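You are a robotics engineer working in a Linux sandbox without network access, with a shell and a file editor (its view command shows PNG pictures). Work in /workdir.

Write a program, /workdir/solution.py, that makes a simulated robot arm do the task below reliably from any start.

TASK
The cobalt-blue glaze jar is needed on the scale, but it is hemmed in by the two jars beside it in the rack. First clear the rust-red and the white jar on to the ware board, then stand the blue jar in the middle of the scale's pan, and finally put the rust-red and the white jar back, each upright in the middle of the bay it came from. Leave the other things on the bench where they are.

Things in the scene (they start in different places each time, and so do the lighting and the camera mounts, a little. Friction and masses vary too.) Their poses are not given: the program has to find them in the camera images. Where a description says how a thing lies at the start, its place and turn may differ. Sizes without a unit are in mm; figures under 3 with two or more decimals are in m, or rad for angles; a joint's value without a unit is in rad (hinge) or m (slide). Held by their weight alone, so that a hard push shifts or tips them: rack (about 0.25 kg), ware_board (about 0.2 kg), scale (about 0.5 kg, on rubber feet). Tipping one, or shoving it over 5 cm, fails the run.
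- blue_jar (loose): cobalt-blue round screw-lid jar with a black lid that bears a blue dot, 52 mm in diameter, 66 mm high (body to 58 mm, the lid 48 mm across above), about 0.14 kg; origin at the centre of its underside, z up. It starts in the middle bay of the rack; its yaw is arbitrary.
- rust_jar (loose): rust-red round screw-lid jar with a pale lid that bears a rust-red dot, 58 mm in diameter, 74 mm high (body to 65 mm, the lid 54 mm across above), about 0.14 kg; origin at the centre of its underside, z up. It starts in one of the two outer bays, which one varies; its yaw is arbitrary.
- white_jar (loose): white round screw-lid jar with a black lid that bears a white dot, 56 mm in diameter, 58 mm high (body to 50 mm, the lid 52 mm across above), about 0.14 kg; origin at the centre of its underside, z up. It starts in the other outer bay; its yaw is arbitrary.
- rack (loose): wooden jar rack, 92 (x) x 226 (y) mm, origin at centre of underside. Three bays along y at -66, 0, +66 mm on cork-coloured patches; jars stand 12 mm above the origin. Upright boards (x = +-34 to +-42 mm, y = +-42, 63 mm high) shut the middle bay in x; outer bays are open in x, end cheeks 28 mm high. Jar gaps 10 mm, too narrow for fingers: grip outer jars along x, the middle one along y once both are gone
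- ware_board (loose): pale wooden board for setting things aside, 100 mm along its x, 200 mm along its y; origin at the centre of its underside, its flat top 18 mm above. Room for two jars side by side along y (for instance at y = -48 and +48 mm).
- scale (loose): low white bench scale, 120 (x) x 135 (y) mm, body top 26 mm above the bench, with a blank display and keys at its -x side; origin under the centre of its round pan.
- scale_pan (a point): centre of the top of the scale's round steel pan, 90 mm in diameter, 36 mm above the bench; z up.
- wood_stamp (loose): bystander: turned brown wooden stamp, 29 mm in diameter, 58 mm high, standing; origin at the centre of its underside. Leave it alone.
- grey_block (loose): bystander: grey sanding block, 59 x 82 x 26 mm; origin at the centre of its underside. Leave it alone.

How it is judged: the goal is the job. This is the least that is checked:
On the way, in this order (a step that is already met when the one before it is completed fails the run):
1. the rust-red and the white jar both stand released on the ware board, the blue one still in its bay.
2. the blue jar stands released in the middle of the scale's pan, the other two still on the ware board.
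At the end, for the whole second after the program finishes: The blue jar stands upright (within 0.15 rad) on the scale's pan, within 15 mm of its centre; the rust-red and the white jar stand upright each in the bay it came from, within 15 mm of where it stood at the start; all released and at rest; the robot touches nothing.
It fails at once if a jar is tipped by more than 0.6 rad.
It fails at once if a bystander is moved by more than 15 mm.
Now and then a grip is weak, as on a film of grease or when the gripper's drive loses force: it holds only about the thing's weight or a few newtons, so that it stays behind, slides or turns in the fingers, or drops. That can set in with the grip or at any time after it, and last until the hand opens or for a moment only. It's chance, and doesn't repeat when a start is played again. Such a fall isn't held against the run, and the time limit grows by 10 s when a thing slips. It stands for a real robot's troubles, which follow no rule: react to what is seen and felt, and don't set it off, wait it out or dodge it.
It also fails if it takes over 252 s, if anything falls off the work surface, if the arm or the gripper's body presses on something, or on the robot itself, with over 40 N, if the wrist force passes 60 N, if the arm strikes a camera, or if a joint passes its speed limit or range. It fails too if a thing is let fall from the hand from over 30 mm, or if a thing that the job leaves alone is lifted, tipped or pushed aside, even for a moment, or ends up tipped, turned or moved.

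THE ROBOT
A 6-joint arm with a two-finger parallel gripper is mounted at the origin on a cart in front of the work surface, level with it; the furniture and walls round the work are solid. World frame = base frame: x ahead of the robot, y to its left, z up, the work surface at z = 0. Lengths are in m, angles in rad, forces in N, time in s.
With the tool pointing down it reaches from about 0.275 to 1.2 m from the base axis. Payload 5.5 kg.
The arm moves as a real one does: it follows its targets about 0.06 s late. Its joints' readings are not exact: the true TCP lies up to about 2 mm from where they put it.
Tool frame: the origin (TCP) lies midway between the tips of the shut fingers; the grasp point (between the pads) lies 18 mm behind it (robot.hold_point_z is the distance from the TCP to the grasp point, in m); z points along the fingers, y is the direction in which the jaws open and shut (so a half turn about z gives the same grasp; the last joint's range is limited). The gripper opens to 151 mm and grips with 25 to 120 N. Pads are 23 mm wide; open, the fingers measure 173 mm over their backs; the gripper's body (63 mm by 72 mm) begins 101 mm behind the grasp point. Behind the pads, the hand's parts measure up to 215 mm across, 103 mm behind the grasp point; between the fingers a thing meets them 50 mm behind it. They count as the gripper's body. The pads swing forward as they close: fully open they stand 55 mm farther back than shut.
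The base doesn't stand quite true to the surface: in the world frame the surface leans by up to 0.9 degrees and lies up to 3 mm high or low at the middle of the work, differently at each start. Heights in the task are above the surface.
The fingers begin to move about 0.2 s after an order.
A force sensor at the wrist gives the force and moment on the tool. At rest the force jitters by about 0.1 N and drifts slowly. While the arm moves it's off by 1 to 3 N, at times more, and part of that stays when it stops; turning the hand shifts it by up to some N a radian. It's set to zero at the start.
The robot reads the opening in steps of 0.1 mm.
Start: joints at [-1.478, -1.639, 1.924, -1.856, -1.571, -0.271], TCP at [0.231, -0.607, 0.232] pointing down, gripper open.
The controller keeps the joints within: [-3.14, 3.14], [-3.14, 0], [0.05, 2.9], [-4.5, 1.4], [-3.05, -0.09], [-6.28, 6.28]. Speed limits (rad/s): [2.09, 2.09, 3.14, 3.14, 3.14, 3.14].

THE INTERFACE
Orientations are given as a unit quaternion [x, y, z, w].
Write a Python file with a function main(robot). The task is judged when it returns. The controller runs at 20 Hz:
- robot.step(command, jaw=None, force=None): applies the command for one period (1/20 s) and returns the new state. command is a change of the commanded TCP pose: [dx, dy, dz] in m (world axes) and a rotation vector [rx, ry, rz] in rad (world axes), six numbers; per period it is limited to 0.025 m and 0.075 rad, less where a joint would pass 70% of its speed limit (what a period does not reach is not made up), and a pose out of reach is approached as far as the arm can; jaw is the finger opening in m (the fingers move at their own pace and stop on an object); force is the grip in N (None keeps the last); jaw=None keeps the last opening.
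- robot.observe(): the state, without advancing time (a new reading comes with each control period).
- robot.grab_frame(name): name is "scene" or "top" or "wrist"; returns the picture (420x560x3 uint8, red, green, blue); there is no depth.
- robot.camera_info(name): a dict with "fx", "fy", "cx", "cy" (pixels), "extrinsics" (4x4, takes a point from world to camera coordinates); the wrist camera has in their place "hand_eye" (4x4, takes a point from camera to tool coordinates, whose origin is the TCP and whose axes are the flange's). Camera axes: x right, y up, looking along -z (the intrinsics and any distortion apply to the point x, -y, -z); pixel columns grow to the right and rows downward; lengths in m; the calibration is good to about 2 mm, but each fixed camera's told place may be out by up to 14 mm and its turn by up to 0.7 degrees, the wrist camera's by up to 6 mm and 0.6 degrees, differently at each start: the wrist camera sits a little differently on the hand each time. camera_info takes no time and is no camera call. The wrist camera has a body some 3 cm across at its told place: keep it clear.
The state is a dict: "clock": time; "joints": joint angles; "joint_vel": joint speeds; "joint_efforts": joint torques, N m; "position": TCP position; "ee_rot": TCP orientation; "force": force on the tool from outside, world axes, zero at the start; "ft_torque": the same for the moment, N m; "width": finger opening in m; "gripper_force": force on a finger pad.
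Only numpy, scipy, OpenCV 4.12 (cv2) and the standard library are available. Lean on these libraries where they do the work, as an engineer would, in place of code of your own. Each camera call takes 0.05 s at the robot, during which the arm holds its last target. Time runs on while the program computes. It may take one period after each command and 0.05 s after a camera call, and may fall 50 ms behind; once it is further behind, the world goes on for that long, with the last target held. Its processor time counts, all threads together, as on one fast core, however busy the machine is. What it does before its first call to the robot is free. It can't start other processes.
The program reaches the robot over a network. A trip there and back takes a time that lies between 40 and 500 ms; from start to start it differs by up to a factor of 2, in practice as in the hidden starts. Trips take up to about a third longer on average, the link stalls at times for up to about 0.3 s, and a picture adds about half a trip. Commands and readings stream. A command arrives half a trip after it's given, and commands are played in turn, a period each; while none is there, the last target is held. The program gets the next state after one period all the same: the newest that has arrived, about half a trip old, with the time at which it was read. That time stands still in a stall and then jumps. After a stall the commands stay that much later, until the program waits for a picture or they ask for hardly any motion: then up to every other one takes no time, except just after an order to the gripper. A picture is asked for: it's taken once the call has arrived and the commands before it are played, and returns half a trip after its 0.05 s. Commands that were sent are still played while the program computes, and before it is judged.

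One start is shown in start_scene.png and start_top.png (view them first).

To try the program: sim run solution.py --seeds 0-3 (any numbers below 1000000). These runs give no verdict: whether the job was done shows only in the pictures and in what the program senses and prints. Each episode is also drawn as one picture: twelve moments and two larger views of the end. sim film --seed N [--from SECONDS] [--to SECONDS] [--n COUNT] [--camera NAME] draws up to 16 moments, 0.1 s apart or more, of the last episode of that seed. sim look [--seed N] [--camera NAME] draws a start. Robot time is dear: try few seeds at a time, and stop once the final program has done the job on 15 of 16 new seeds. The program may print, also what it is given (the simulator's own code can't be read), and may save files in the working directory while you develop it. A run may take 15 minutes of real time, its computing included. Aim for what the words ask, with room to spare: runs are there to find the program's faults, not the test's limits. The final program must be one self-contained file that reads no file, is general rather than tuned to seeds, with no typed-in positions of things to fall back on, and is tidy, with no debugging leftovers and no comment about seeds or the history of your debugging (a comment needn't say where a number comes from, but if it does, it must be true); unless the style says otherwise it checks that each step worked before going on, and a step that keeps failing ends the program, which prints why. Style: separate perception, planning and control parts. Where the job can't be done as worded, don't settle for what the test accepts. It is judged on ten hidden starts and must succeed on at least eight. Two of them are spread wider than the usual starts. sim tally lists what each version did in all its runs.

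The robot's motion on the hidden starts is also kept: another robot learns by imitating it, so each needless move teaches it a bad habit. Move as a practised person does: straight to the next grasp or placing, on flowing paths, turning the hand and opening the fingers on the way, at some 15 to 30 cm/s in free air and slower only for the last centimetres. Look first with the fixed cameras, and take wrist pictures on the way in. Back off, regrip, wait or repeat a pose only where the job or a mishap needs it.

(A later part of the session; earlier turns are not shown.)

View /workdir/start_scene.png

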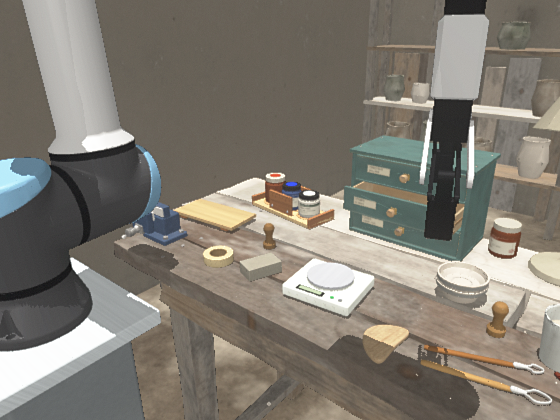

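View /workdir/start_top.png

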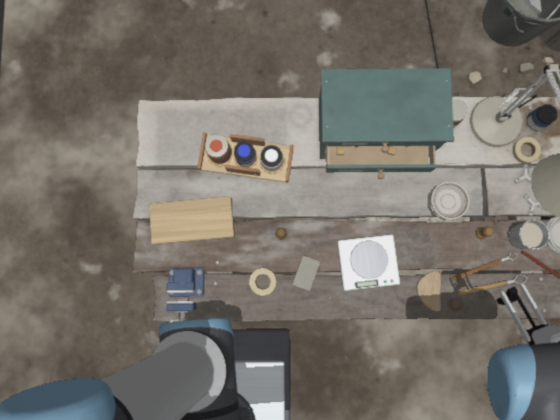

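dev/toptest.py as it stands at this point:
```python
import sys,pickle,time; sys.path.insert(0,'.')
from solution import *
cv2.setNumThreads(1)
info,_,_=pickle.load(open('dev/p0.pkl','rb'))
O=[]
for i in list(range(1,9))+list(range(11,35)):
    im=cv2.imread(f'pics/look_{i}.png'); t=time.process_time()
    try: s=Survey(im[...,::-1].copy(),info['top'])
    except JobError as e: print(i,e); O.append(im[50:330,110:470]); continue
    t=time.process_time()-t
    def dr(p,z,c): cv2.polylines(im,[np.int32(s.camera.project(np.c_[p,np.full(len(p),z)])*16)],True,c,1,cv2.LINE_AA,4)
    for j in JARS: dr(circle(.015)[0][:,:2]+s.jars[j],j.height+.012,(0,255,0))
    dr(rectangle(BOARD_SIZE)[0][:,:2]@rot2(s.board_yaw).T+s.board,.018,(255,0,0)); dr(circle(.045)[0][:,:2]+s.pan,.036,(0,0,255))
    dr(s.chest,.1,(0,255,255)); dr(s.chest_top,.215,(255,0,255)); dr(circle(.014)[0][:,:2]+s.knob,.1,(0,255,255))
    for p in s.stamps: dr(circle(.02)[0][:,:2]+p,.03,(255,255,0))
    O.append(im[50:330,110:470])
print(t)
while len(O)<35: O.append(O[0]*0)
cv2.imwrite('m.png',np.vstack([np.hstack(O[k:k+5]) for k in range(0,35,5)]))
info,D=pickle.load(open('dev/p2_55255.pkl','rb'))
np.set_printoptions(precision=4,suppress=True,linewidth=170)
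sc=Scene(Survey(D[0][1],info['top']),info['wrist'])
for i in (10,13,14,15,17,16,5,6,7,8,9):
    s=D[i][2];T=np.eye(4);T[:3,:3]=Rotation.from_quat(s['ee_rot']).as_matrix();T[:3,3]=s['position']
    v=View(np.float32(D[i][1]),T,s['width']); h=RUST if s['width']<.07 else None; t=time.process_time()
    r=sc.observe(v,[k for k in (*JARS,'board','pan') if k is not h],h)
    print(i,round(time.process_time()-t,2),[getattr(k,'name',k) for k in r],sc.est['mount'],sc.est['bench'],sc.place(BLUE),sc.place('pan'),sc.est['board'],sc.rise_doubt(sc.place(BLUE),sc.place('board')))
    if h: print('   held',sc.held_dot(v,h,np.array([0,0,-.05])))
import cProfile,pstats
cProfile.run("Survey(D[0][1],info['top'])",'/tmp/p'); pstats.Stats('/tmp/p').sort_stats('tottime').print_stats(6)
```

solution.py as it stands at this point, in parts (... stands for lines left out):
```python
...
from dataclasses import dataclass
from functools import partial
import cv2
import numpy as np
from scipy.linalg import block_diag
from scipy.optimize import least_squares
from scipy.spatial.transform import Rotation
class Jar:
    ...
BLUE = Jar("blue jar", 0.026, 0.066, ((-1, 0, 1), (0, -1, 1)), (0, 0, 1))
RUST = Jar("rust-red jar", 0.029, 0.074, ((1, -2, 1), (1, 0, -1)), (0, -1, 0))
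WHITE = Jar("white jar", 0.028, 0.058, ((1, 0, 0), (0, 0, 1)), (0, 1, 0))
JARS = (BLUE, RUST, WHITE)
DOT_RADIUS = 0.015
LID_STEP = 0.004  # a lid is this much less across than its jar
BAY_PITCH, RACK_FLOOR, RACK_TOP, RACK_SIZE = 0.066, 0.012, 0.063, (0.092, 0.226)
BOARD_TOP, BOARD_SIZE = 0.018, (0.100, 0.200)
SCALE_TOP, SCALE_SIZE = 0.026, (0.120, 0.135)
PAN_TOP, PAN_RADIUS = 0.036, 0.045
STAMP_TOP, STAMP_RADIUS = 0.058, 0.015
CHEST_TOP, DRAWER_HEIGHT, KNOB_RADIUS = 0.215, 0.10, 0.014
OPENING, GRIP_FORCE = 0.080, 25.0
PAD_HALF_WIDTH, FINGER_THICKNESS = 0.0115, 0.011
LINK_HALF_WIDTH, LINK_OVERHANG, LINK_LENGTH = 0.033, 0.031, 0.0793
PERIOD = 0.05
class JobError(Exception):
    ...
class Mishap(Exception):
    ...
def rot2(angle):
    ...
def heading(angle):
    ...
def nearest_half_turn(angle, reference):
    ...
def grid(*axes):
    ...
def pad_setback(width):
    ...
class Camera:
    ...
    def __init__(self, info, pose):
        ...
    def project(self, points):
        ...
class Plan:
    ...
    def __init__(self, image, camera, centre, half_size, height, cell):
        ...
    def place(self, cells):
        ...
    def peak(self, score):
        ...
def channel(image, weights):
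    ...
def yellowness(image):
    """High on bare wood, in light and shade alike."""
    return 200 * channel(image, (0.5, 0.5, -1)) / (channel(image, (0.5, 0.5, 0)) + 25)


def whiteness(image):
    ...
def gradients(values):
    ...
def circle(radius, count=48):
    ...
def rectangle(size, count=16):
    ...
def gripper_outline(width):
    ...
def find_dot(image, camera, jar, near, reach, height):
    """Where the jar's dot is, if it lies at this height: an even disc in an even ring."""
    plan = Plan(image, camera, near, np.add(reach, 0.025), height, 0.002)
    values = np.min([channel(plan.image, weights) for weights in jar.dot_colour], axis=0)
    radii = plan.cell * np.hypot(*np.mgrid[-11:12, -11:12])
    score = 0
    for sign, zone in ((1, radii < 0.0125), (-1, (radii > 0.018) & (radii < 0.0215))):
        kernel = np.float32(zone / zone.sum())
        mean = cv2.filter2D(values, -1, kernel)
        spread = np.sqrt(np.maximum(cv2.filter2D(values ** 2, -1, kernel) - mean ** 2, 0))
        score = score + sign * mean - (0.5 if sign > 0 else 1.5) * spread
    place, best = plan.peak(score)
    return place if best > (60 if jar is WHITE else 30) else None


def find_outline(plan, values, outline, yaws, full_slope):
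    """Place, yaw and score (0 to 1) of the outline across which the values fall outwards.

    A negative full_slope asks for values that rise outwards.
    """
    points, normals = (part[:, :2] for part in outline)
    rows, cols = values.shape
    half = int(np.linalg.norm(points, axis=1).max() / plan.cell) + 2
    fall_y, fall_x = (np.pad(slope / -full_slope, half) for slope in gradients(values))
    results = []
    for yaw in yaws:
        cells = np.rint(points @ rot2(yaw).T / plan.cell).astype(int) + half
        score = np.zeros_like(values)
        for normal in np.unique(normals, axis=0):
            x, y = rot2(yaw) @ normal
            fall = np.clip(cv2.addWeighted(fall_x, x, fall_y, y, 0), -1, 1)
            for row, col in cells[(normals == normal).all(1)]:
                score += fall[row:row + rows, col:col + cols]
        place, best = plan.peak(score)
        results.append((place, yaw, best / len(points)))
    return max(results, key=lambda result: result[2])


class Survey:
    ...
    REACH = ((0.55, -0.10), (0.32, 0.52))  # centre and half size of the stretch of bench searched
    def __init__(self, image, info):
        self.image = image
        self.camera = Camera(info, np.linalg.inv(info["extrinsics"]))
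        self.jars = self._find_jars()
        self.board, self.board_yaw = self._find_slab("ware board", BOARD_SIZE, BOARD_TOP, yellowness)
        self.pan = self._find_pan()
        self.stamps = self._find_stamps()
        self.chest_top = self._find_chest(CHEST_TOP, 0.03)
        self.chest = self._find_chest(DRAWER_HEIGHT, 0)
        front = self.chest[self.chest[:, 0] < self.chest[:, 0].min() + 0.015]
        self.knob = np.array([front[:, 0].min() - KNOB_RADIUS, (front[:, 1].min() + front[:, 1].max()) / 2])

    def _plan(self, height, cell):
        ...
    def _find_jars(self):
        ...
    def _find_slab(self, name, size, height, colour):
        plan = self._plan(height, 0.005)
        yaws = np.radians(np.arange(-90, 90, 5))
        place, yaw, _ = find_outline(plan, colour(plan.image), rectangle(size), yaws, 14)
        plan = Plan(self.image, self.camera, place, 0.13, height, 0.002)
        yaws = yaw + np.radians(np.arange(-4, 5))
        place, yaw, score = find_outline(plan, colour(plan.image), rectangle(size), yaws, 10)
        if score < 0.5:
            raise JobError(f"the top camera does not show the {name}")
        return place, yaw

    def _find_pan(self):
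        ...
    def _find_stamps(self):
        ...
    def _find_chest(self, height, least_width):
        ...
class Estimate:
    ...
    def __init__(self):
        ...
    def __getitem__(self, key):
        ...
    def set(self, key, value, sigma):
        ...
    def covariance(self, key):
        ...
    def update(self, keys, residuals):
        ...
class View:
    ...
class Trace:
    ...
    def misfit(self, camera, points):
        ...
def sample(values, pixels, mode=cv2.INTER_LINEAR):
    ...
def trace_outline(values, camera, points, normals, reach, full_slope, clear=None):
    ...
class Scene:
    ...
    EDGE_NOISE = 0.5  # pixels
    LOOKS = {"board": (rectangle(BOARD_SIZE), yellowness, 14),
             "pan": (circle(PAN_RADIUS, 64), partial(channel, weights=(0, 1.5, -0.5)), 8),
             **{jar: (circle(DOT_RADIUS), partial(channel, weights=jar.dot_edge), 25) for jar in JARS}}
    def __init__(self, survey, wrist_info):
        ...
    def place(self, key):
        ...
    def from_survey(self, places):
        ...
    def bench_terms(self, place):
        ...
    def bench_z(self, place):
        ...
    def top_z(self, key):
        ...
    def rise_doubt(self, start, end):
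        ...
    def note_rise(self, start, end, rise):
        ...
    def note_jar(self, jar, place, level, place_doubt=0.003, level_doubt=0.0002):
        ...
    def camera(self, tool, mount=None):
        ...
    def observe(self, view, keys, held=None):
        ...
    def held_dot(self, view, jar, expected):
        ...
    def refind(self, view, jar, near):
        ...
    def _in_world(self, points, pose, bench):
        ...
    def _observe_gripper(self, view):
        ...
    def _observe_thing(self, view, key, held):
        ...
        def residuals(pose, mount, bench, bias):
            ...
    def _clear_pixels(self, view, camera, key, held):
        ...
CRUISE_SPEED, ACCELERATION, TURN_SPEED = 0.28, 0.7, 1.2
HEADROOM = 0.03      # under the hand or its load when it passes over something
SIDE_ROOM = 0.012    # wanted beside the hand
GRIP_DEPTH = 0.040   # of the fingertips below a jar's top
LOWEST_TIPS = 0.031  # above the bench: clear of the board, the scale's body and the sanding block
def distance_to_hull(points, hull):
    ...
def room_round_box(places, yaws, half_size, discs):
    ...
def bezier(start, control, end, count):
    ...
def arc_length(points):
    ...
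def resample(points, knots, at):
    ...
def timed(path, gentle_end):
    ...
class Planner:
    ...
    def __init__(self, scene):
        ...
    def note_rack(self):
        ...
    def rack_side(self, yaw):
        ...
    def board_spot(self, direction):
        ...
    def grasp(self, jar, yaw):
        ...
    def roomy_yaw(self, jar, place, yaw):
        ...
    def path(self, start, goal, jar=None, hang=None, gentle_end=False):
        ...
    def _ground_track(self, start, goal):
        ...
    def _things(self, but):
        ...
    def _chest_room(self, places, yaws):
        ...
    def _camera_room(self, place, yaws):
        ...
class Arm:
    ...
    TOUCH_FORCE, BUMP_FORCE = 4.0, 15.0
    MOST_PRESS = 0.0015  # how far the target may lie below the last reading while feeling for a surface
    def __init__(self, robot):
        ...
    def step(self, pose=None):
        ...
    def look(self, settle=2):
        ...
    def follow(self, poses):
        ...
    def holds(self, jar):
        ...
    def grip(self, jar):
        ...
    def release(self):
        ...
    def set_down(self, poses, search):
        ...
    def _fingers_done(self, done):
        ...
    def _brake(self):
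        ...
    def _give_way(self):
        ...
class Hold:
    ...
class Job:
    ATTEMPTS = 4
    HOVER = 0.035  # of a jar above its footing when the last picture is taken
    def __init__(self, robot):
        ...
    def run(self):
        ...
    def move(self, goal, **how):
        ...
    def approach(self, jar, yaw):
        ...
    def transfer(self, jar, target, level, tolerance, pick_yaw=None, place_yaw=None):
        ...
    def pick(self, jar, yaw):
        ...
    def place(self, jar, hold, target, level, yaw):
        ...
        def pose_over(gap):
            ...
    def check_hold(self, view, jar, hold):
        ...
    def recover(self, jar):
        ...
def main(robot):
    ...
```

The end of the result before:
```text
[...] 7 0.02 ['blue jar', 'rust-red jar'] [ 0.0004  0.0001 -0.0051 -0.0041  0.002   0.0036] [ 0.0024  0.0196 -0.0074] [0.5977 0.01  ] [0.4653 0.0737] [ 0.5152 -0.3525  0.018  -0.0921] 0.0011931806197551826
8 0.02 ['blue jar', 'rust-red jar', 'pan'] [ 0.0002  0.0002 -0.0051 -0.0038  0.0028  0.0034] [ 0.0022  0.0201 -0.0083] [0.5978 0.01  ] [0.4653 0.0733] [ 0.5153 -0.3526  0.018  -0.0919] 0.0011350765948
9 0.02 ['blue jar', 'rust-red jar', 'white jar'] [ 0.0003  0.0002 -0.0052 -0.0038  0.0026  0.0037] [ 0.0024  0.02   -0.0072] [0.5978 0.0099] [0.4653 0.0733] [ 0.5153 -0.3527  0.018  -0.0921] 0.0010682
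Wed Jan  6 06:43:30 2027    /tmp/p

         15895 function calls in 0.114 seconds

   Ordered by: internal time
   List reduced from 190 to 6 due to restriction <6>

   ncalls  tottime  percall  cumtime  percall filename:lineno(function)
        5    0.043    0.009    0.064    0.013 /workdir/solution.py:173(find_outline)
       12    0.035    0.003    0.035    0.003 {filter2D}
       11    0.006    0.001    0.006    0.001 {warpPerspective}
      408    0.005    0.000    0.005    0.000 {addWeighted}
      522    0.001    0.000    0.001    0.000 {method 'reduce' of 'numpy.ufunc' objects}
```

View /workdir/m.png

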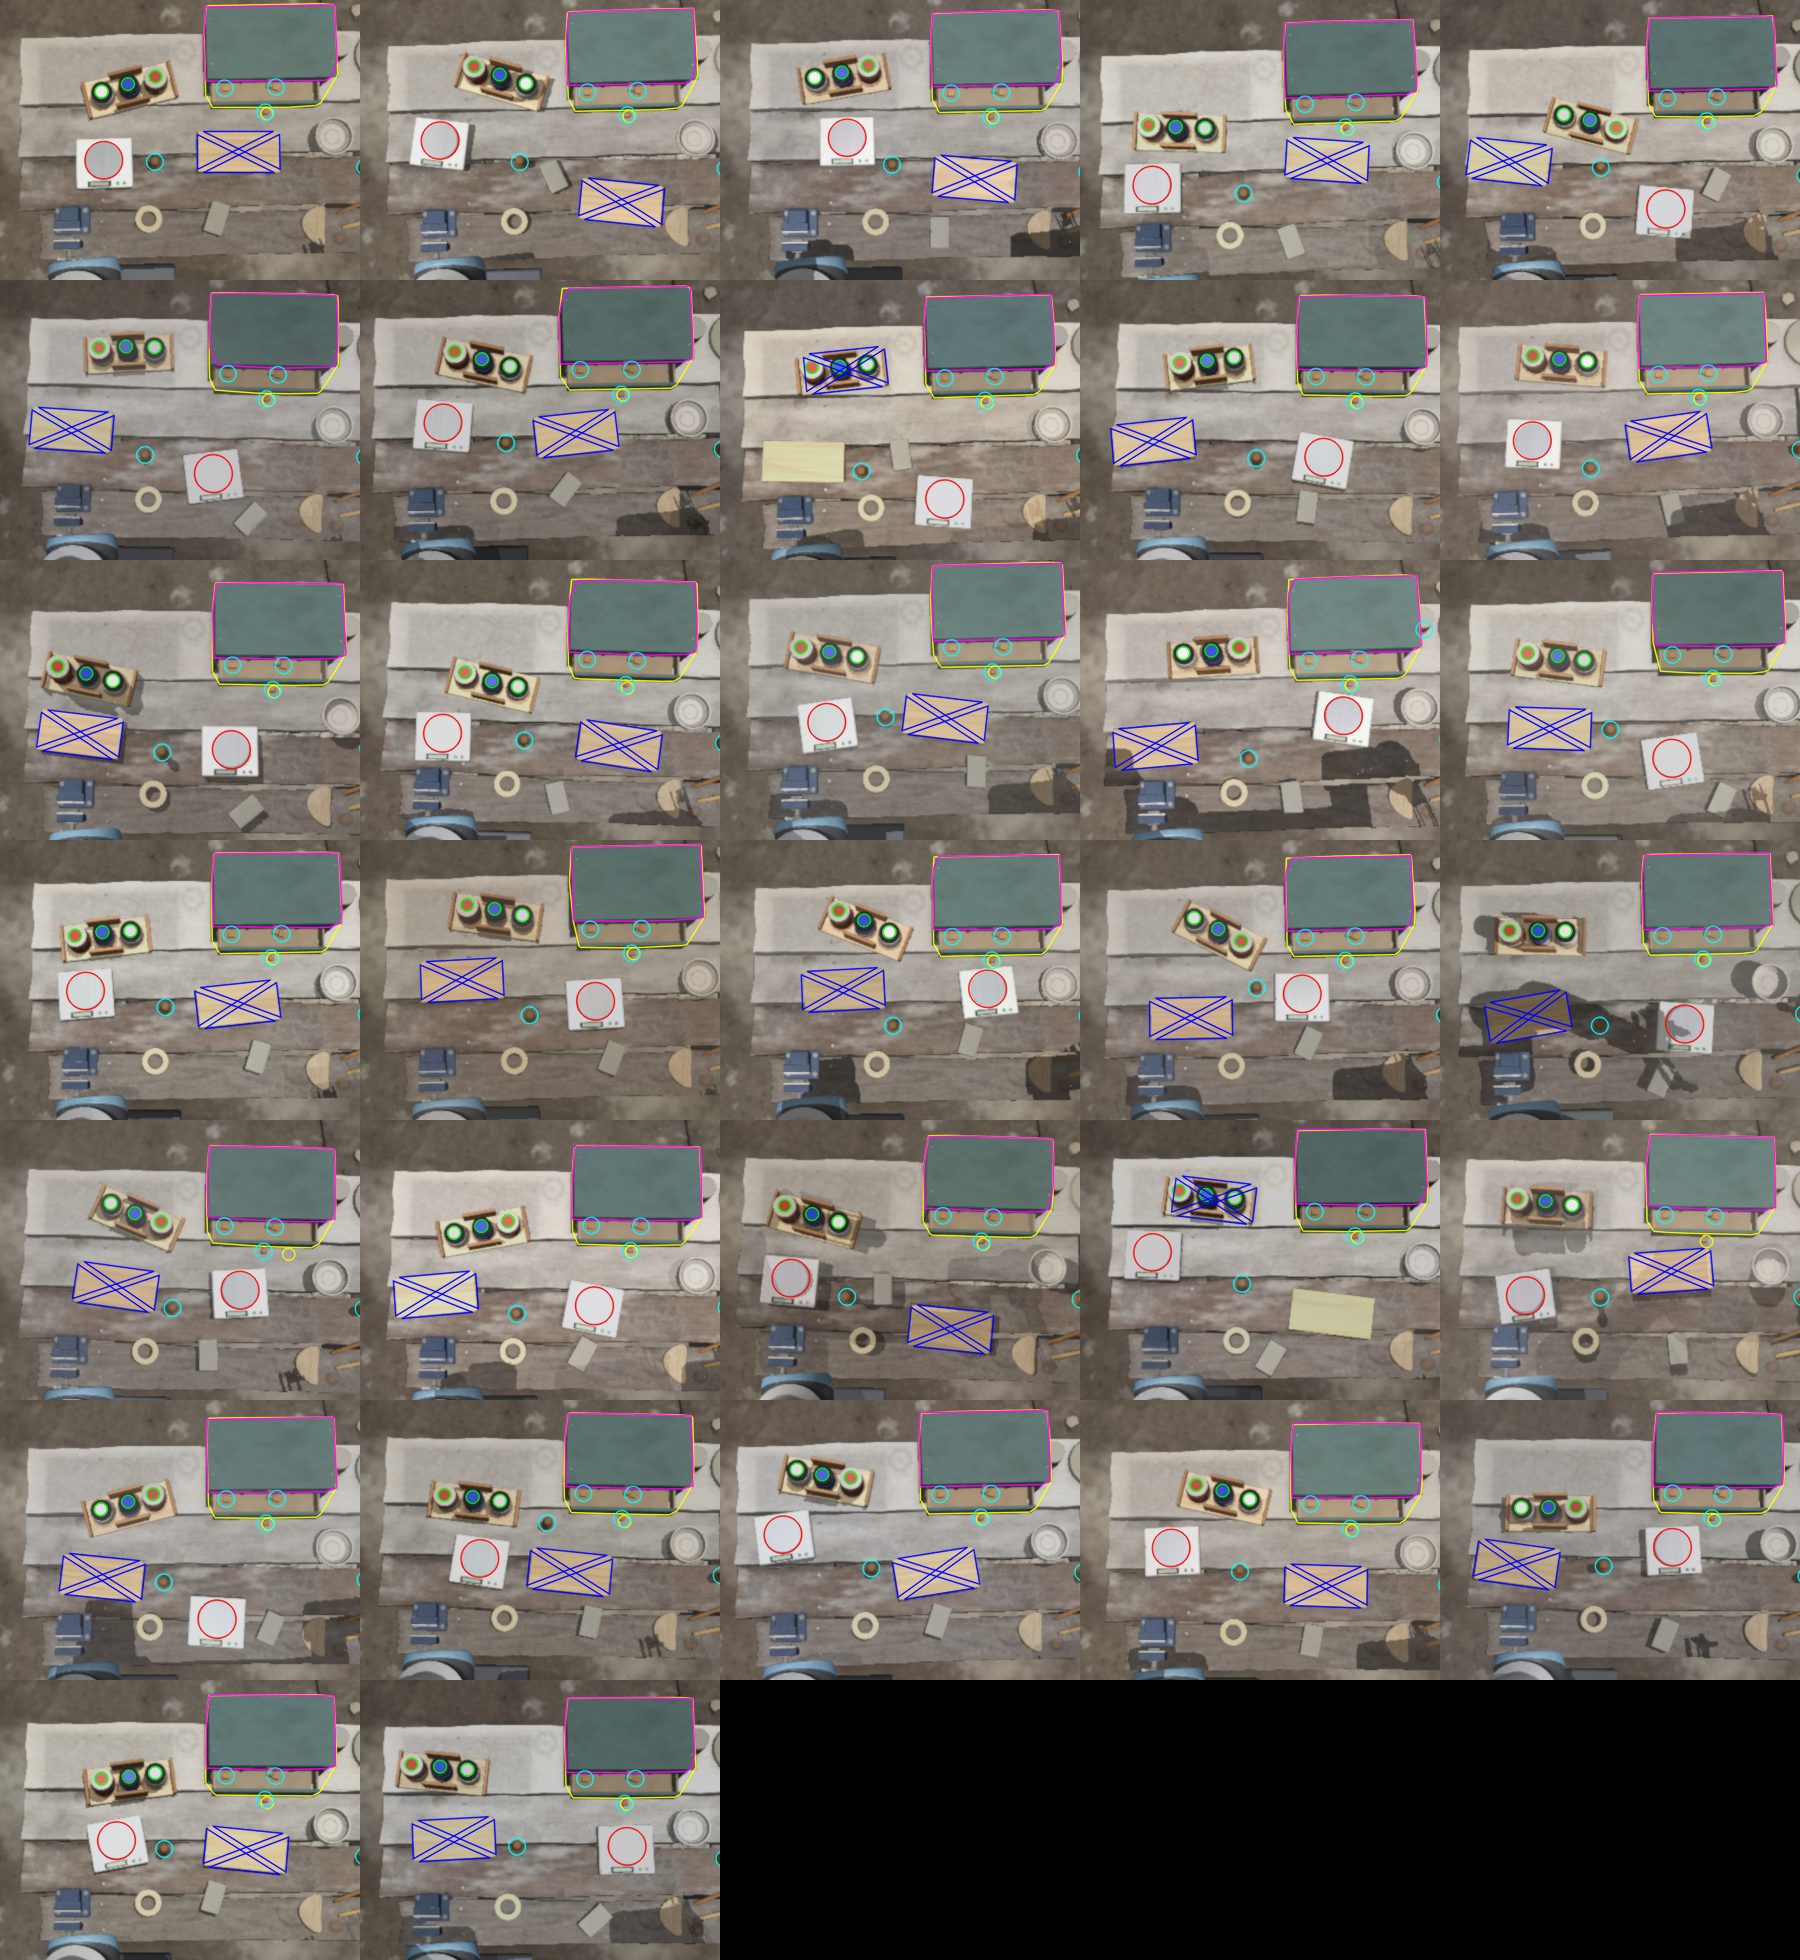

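```bash
cd /workdir; cat > dev/ed.py <<'E'
s=open('/workdir/solution.py').read()
def rep(a,b):
    global s
    assert s.count(a)==1,(s.count(a),a); s=s.replace(a,b)
def between(a,b,t):
    global s
    i=s.index(a); j=s.index(b,i); s=s[:i]+t+s[j:]
def save(): open('/workdir/solution.py','w').write(s)
E
python3 - <<'E'
exec(open('dev/ed.py').read())
rep("200 * channel(image, (0.5, 0.5, -1)) / (channel(image, (0.5, 0.5, 0)) + 25)","300 * channel(image, (0, 1, -1)) / (channel(image, (0, 1, 0)) + 50)")
rep("def find_outline(plan, values, outline, yaws, full_slope):","def find_outline(plan, values, outline, yaws, full_slope, allowed=1):")
rep("        place, best = plan.peak(score)\n        results","        place, best = plan.peak(score * allowed)\n        results")
rep("        place, yaw, _ = find_outline(plan, colour(plan.image), rectangle(size), yaws, 14)","""        places = plan.place(np.moveaxis(np.indices(plan.image.shape[:2]), 0, -1))
        off_rack = np.linalg.norm(places - self.jars[BLUE], axis=2) > 0.085
        place, yaw, _ = find_outline(plan, colour(plan.image), rectangle(size), yaws, 14, off_rack)""")
between("        front = self.chest[","\n    def _plan","        self.knob = np.array([self.chest[:, 0].min() - KNOB_RADIUS, self.chest[:, 1].min() + np.ptp(self.chest[:, 1]) / 2])\n".replace("self.chest[:, 1]","self.chest_top[:, 1]").replace("KNOB_RADIUS, ","KNOB_RADIUS,\n                              "))
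save()
E
cat > dev/pan.py <<'E'
import sys,pickle,time; sys.path.insert(0,'.')
import solution
from solution import *
cv2.setNumThreads(1)
info,D=pickle.load(open('dev/p2_55255.pkl','rb'))
fo=solution.find_outline; L=[]
def f2(plan,v,o,y,fs,al=1):
    r=fo(plan,v,o,y,fs,al)
    if len(y)>20:
        P=plan.place(np.moveaxis(np.indices(v.shape),0,-1)); L.append((round(r[2],2),round(fo(plan,v,o,y,fs,al&(np.linalg.norm(P-r[0],axis=2)>.06))[2],2)))
    elif len(y)>2: L.append(round(r[2],2))
    return r
solution.find_outline=f2
for i in list(range(1,9))+list(range(11,35)):
    L.clear(); s=Survey(cv2.imread(f'pics/look_{i}.png')[...,::-1].copy(),info['top']); print(i,L,len(s.stamps),np.round(min(s.stamps,key=lambda p:np.linalg.norm(p-s.knob))-s.knob,3))
sc=Scene(Survey(D[0][1],info['top']),info['wrist']); V=[]
for i in (10,5,6,7,8,9,4,12,16,14):
    s=D[i][2];T=np.eye(4);T[:3,:3]=Rotation.from_quat(s['ee_rot']).as_matrix();T[:3,3]=s['position']
    v=View(np.float32(D[i][1]),T,s['width']); V.append(v); sc.observe(v,[BLUE,WHITE])
O=[]
for v in [V[k] for k in (0,1,2,3,4,7,8,9)]:
    p=np.uint8(Plan(v.image,sc.camera(v.tool),(0.4653,0.0733),.06,sc.top_z('pan'),.0003).image); cv2.circle(p,(200,200),150,(255,0,0),1); O.append(p[...,::-1])
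cv2.imwrite('m.png',np.vstack([np.hstack(O[:4]),np.hstack(O[4:])]))
E
python3 dev/pan.py
```

View /workdir/m.png

```text
1 [(0.95, 0.4), 0.98, (1.0, 0.64), 1.0] 5 [ 0.016 -0.017]
2 [(0.94, 0.46), 0.95, (0.97, 0.68), 0.99] 4 [ 0.015 -0.02 ]
3 [(0.91, 0.37), 0.96, (0.9, 0.7), 0.89] 4 [ 0.015 -0.018]
4 [(0.94, 0.57), 0.98, (0.96, 0.69), 1.0] 5 [ 0.015 -0.018]
5 [(0.94, 0.4), 0.77, (1.0, 0.62), 0.98] 5 [ 0.015 -0.018]
6 [(0.92, 0.4), 0.86, (0.97, 0.66), 0.99] 5 [ 0.017 -0.009]
7 [(0.98, 0.42), 1.0, (0.99, 0.68), 1.0] 5 [ 0.018 -0.015]
8 [(0.87, 0.4), 0.95, (1.0, 0.64), 1.0] 5 [ 0.017 -0.019]
11 [(0.92, 0.4), 0.79, (0.96, 0.65), 0.97] 5 [ 0.018 -0.015]
12 [(0.95, 0.4), 0.85, (1.0, 0.71), 0.98] 5 [ 0.015 -0.016]
13 [(0.98, 0.45), 0.99, (1.0, 0.72), 1.0] 4 [ 0.018 -0.017]
14 [(0.97, 0.44), 0.88, (0.98, 0.65), 0.93] 5 [ 0.021 -0.012]
15 [(0.97, 0.41), 0.96, (1.0, 0.64), 0.99] 5 [ 0.016 -0.019]
16 [(0.94, 0.42), 0.98, (0.98, 0.72), 1.0] 5 [ 0.018 -0.02 ]
17 [(0.86, 0.45), 0.93, (1.0, 0.59), 1.0] 5 [ 0.014 -0.017]
18 [(0.97, 0.4), 0.93, (0.87, 0.68), 0.86] 4 [ 0.016 -0.018]
19 [(0.97, 0.4), 0.95, (1.0, 0.68), 1.0] 5 [ 0.012 -0.016]
20 [(0.98, 0.49), 0.76, (0.96, 0.71), 0.94] 4 [ 0.018 -0.018]
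21 [(0.96, 0.4), 0.8, (0.95, 0.66), 0.87] 5 [ 0.017 -0.018]
22 [(0.93, 0.44), 0.98, (0.9, 0.69), 0.94] 4 [ 0.076 -0.046]
23 [(0.85, 0.45), 0.81, (0.95, 0.69), 0.99] 5 [ 0.02  -0.008]
24 [(0.83, 0.41), 0.83, (0.92, 0.63), 0.95] 5 [ 0.015 -0.014]
25 [(0.97, 0.42), 0.91, (1.0, 0.68), 0.99] 5 [ 0.021 -0.011]
26 [(0.97, 0.41), 0.94, (0.92, 0.66), 0.86] 5 [ 0.018 -0.015]
27 [(0.89, 0.52), 0.79, (0.98, 0.65), 1.0] 4 [ 0.073 -0.041]
28 [(0.88, 0.48), 0.93, (1.0, 0.64), 1.0] 5 [ 0.017 -0.016]
29 [(0.89, 0.41), 0.85, (0.94, 0.64), 0.9] 5 [ 0.022 -0.011]
30 [(0.91, 0.43), 0.99, (0.97, 0.65), 0.96] 5 [ 0.018 -0.016]
31 [(0.96, 0.37), 0.95, (0.89, 0.65), 0.91] 4 [ 0.018 -0.016]
32 [(0.97, 0.47), 0.96, (1.0, 0.61), 0.92] 4 [ 0.019 -0.016]
33 [(0.96, 0.39), 0.94, (0.94, 0.63), 0.94] 5 [ 0.018 -0.014]
34 [(1.0, 0.61), 0.94, (0.86, 0.62), 0.88] 5 [ 0.017 -0.015]
```

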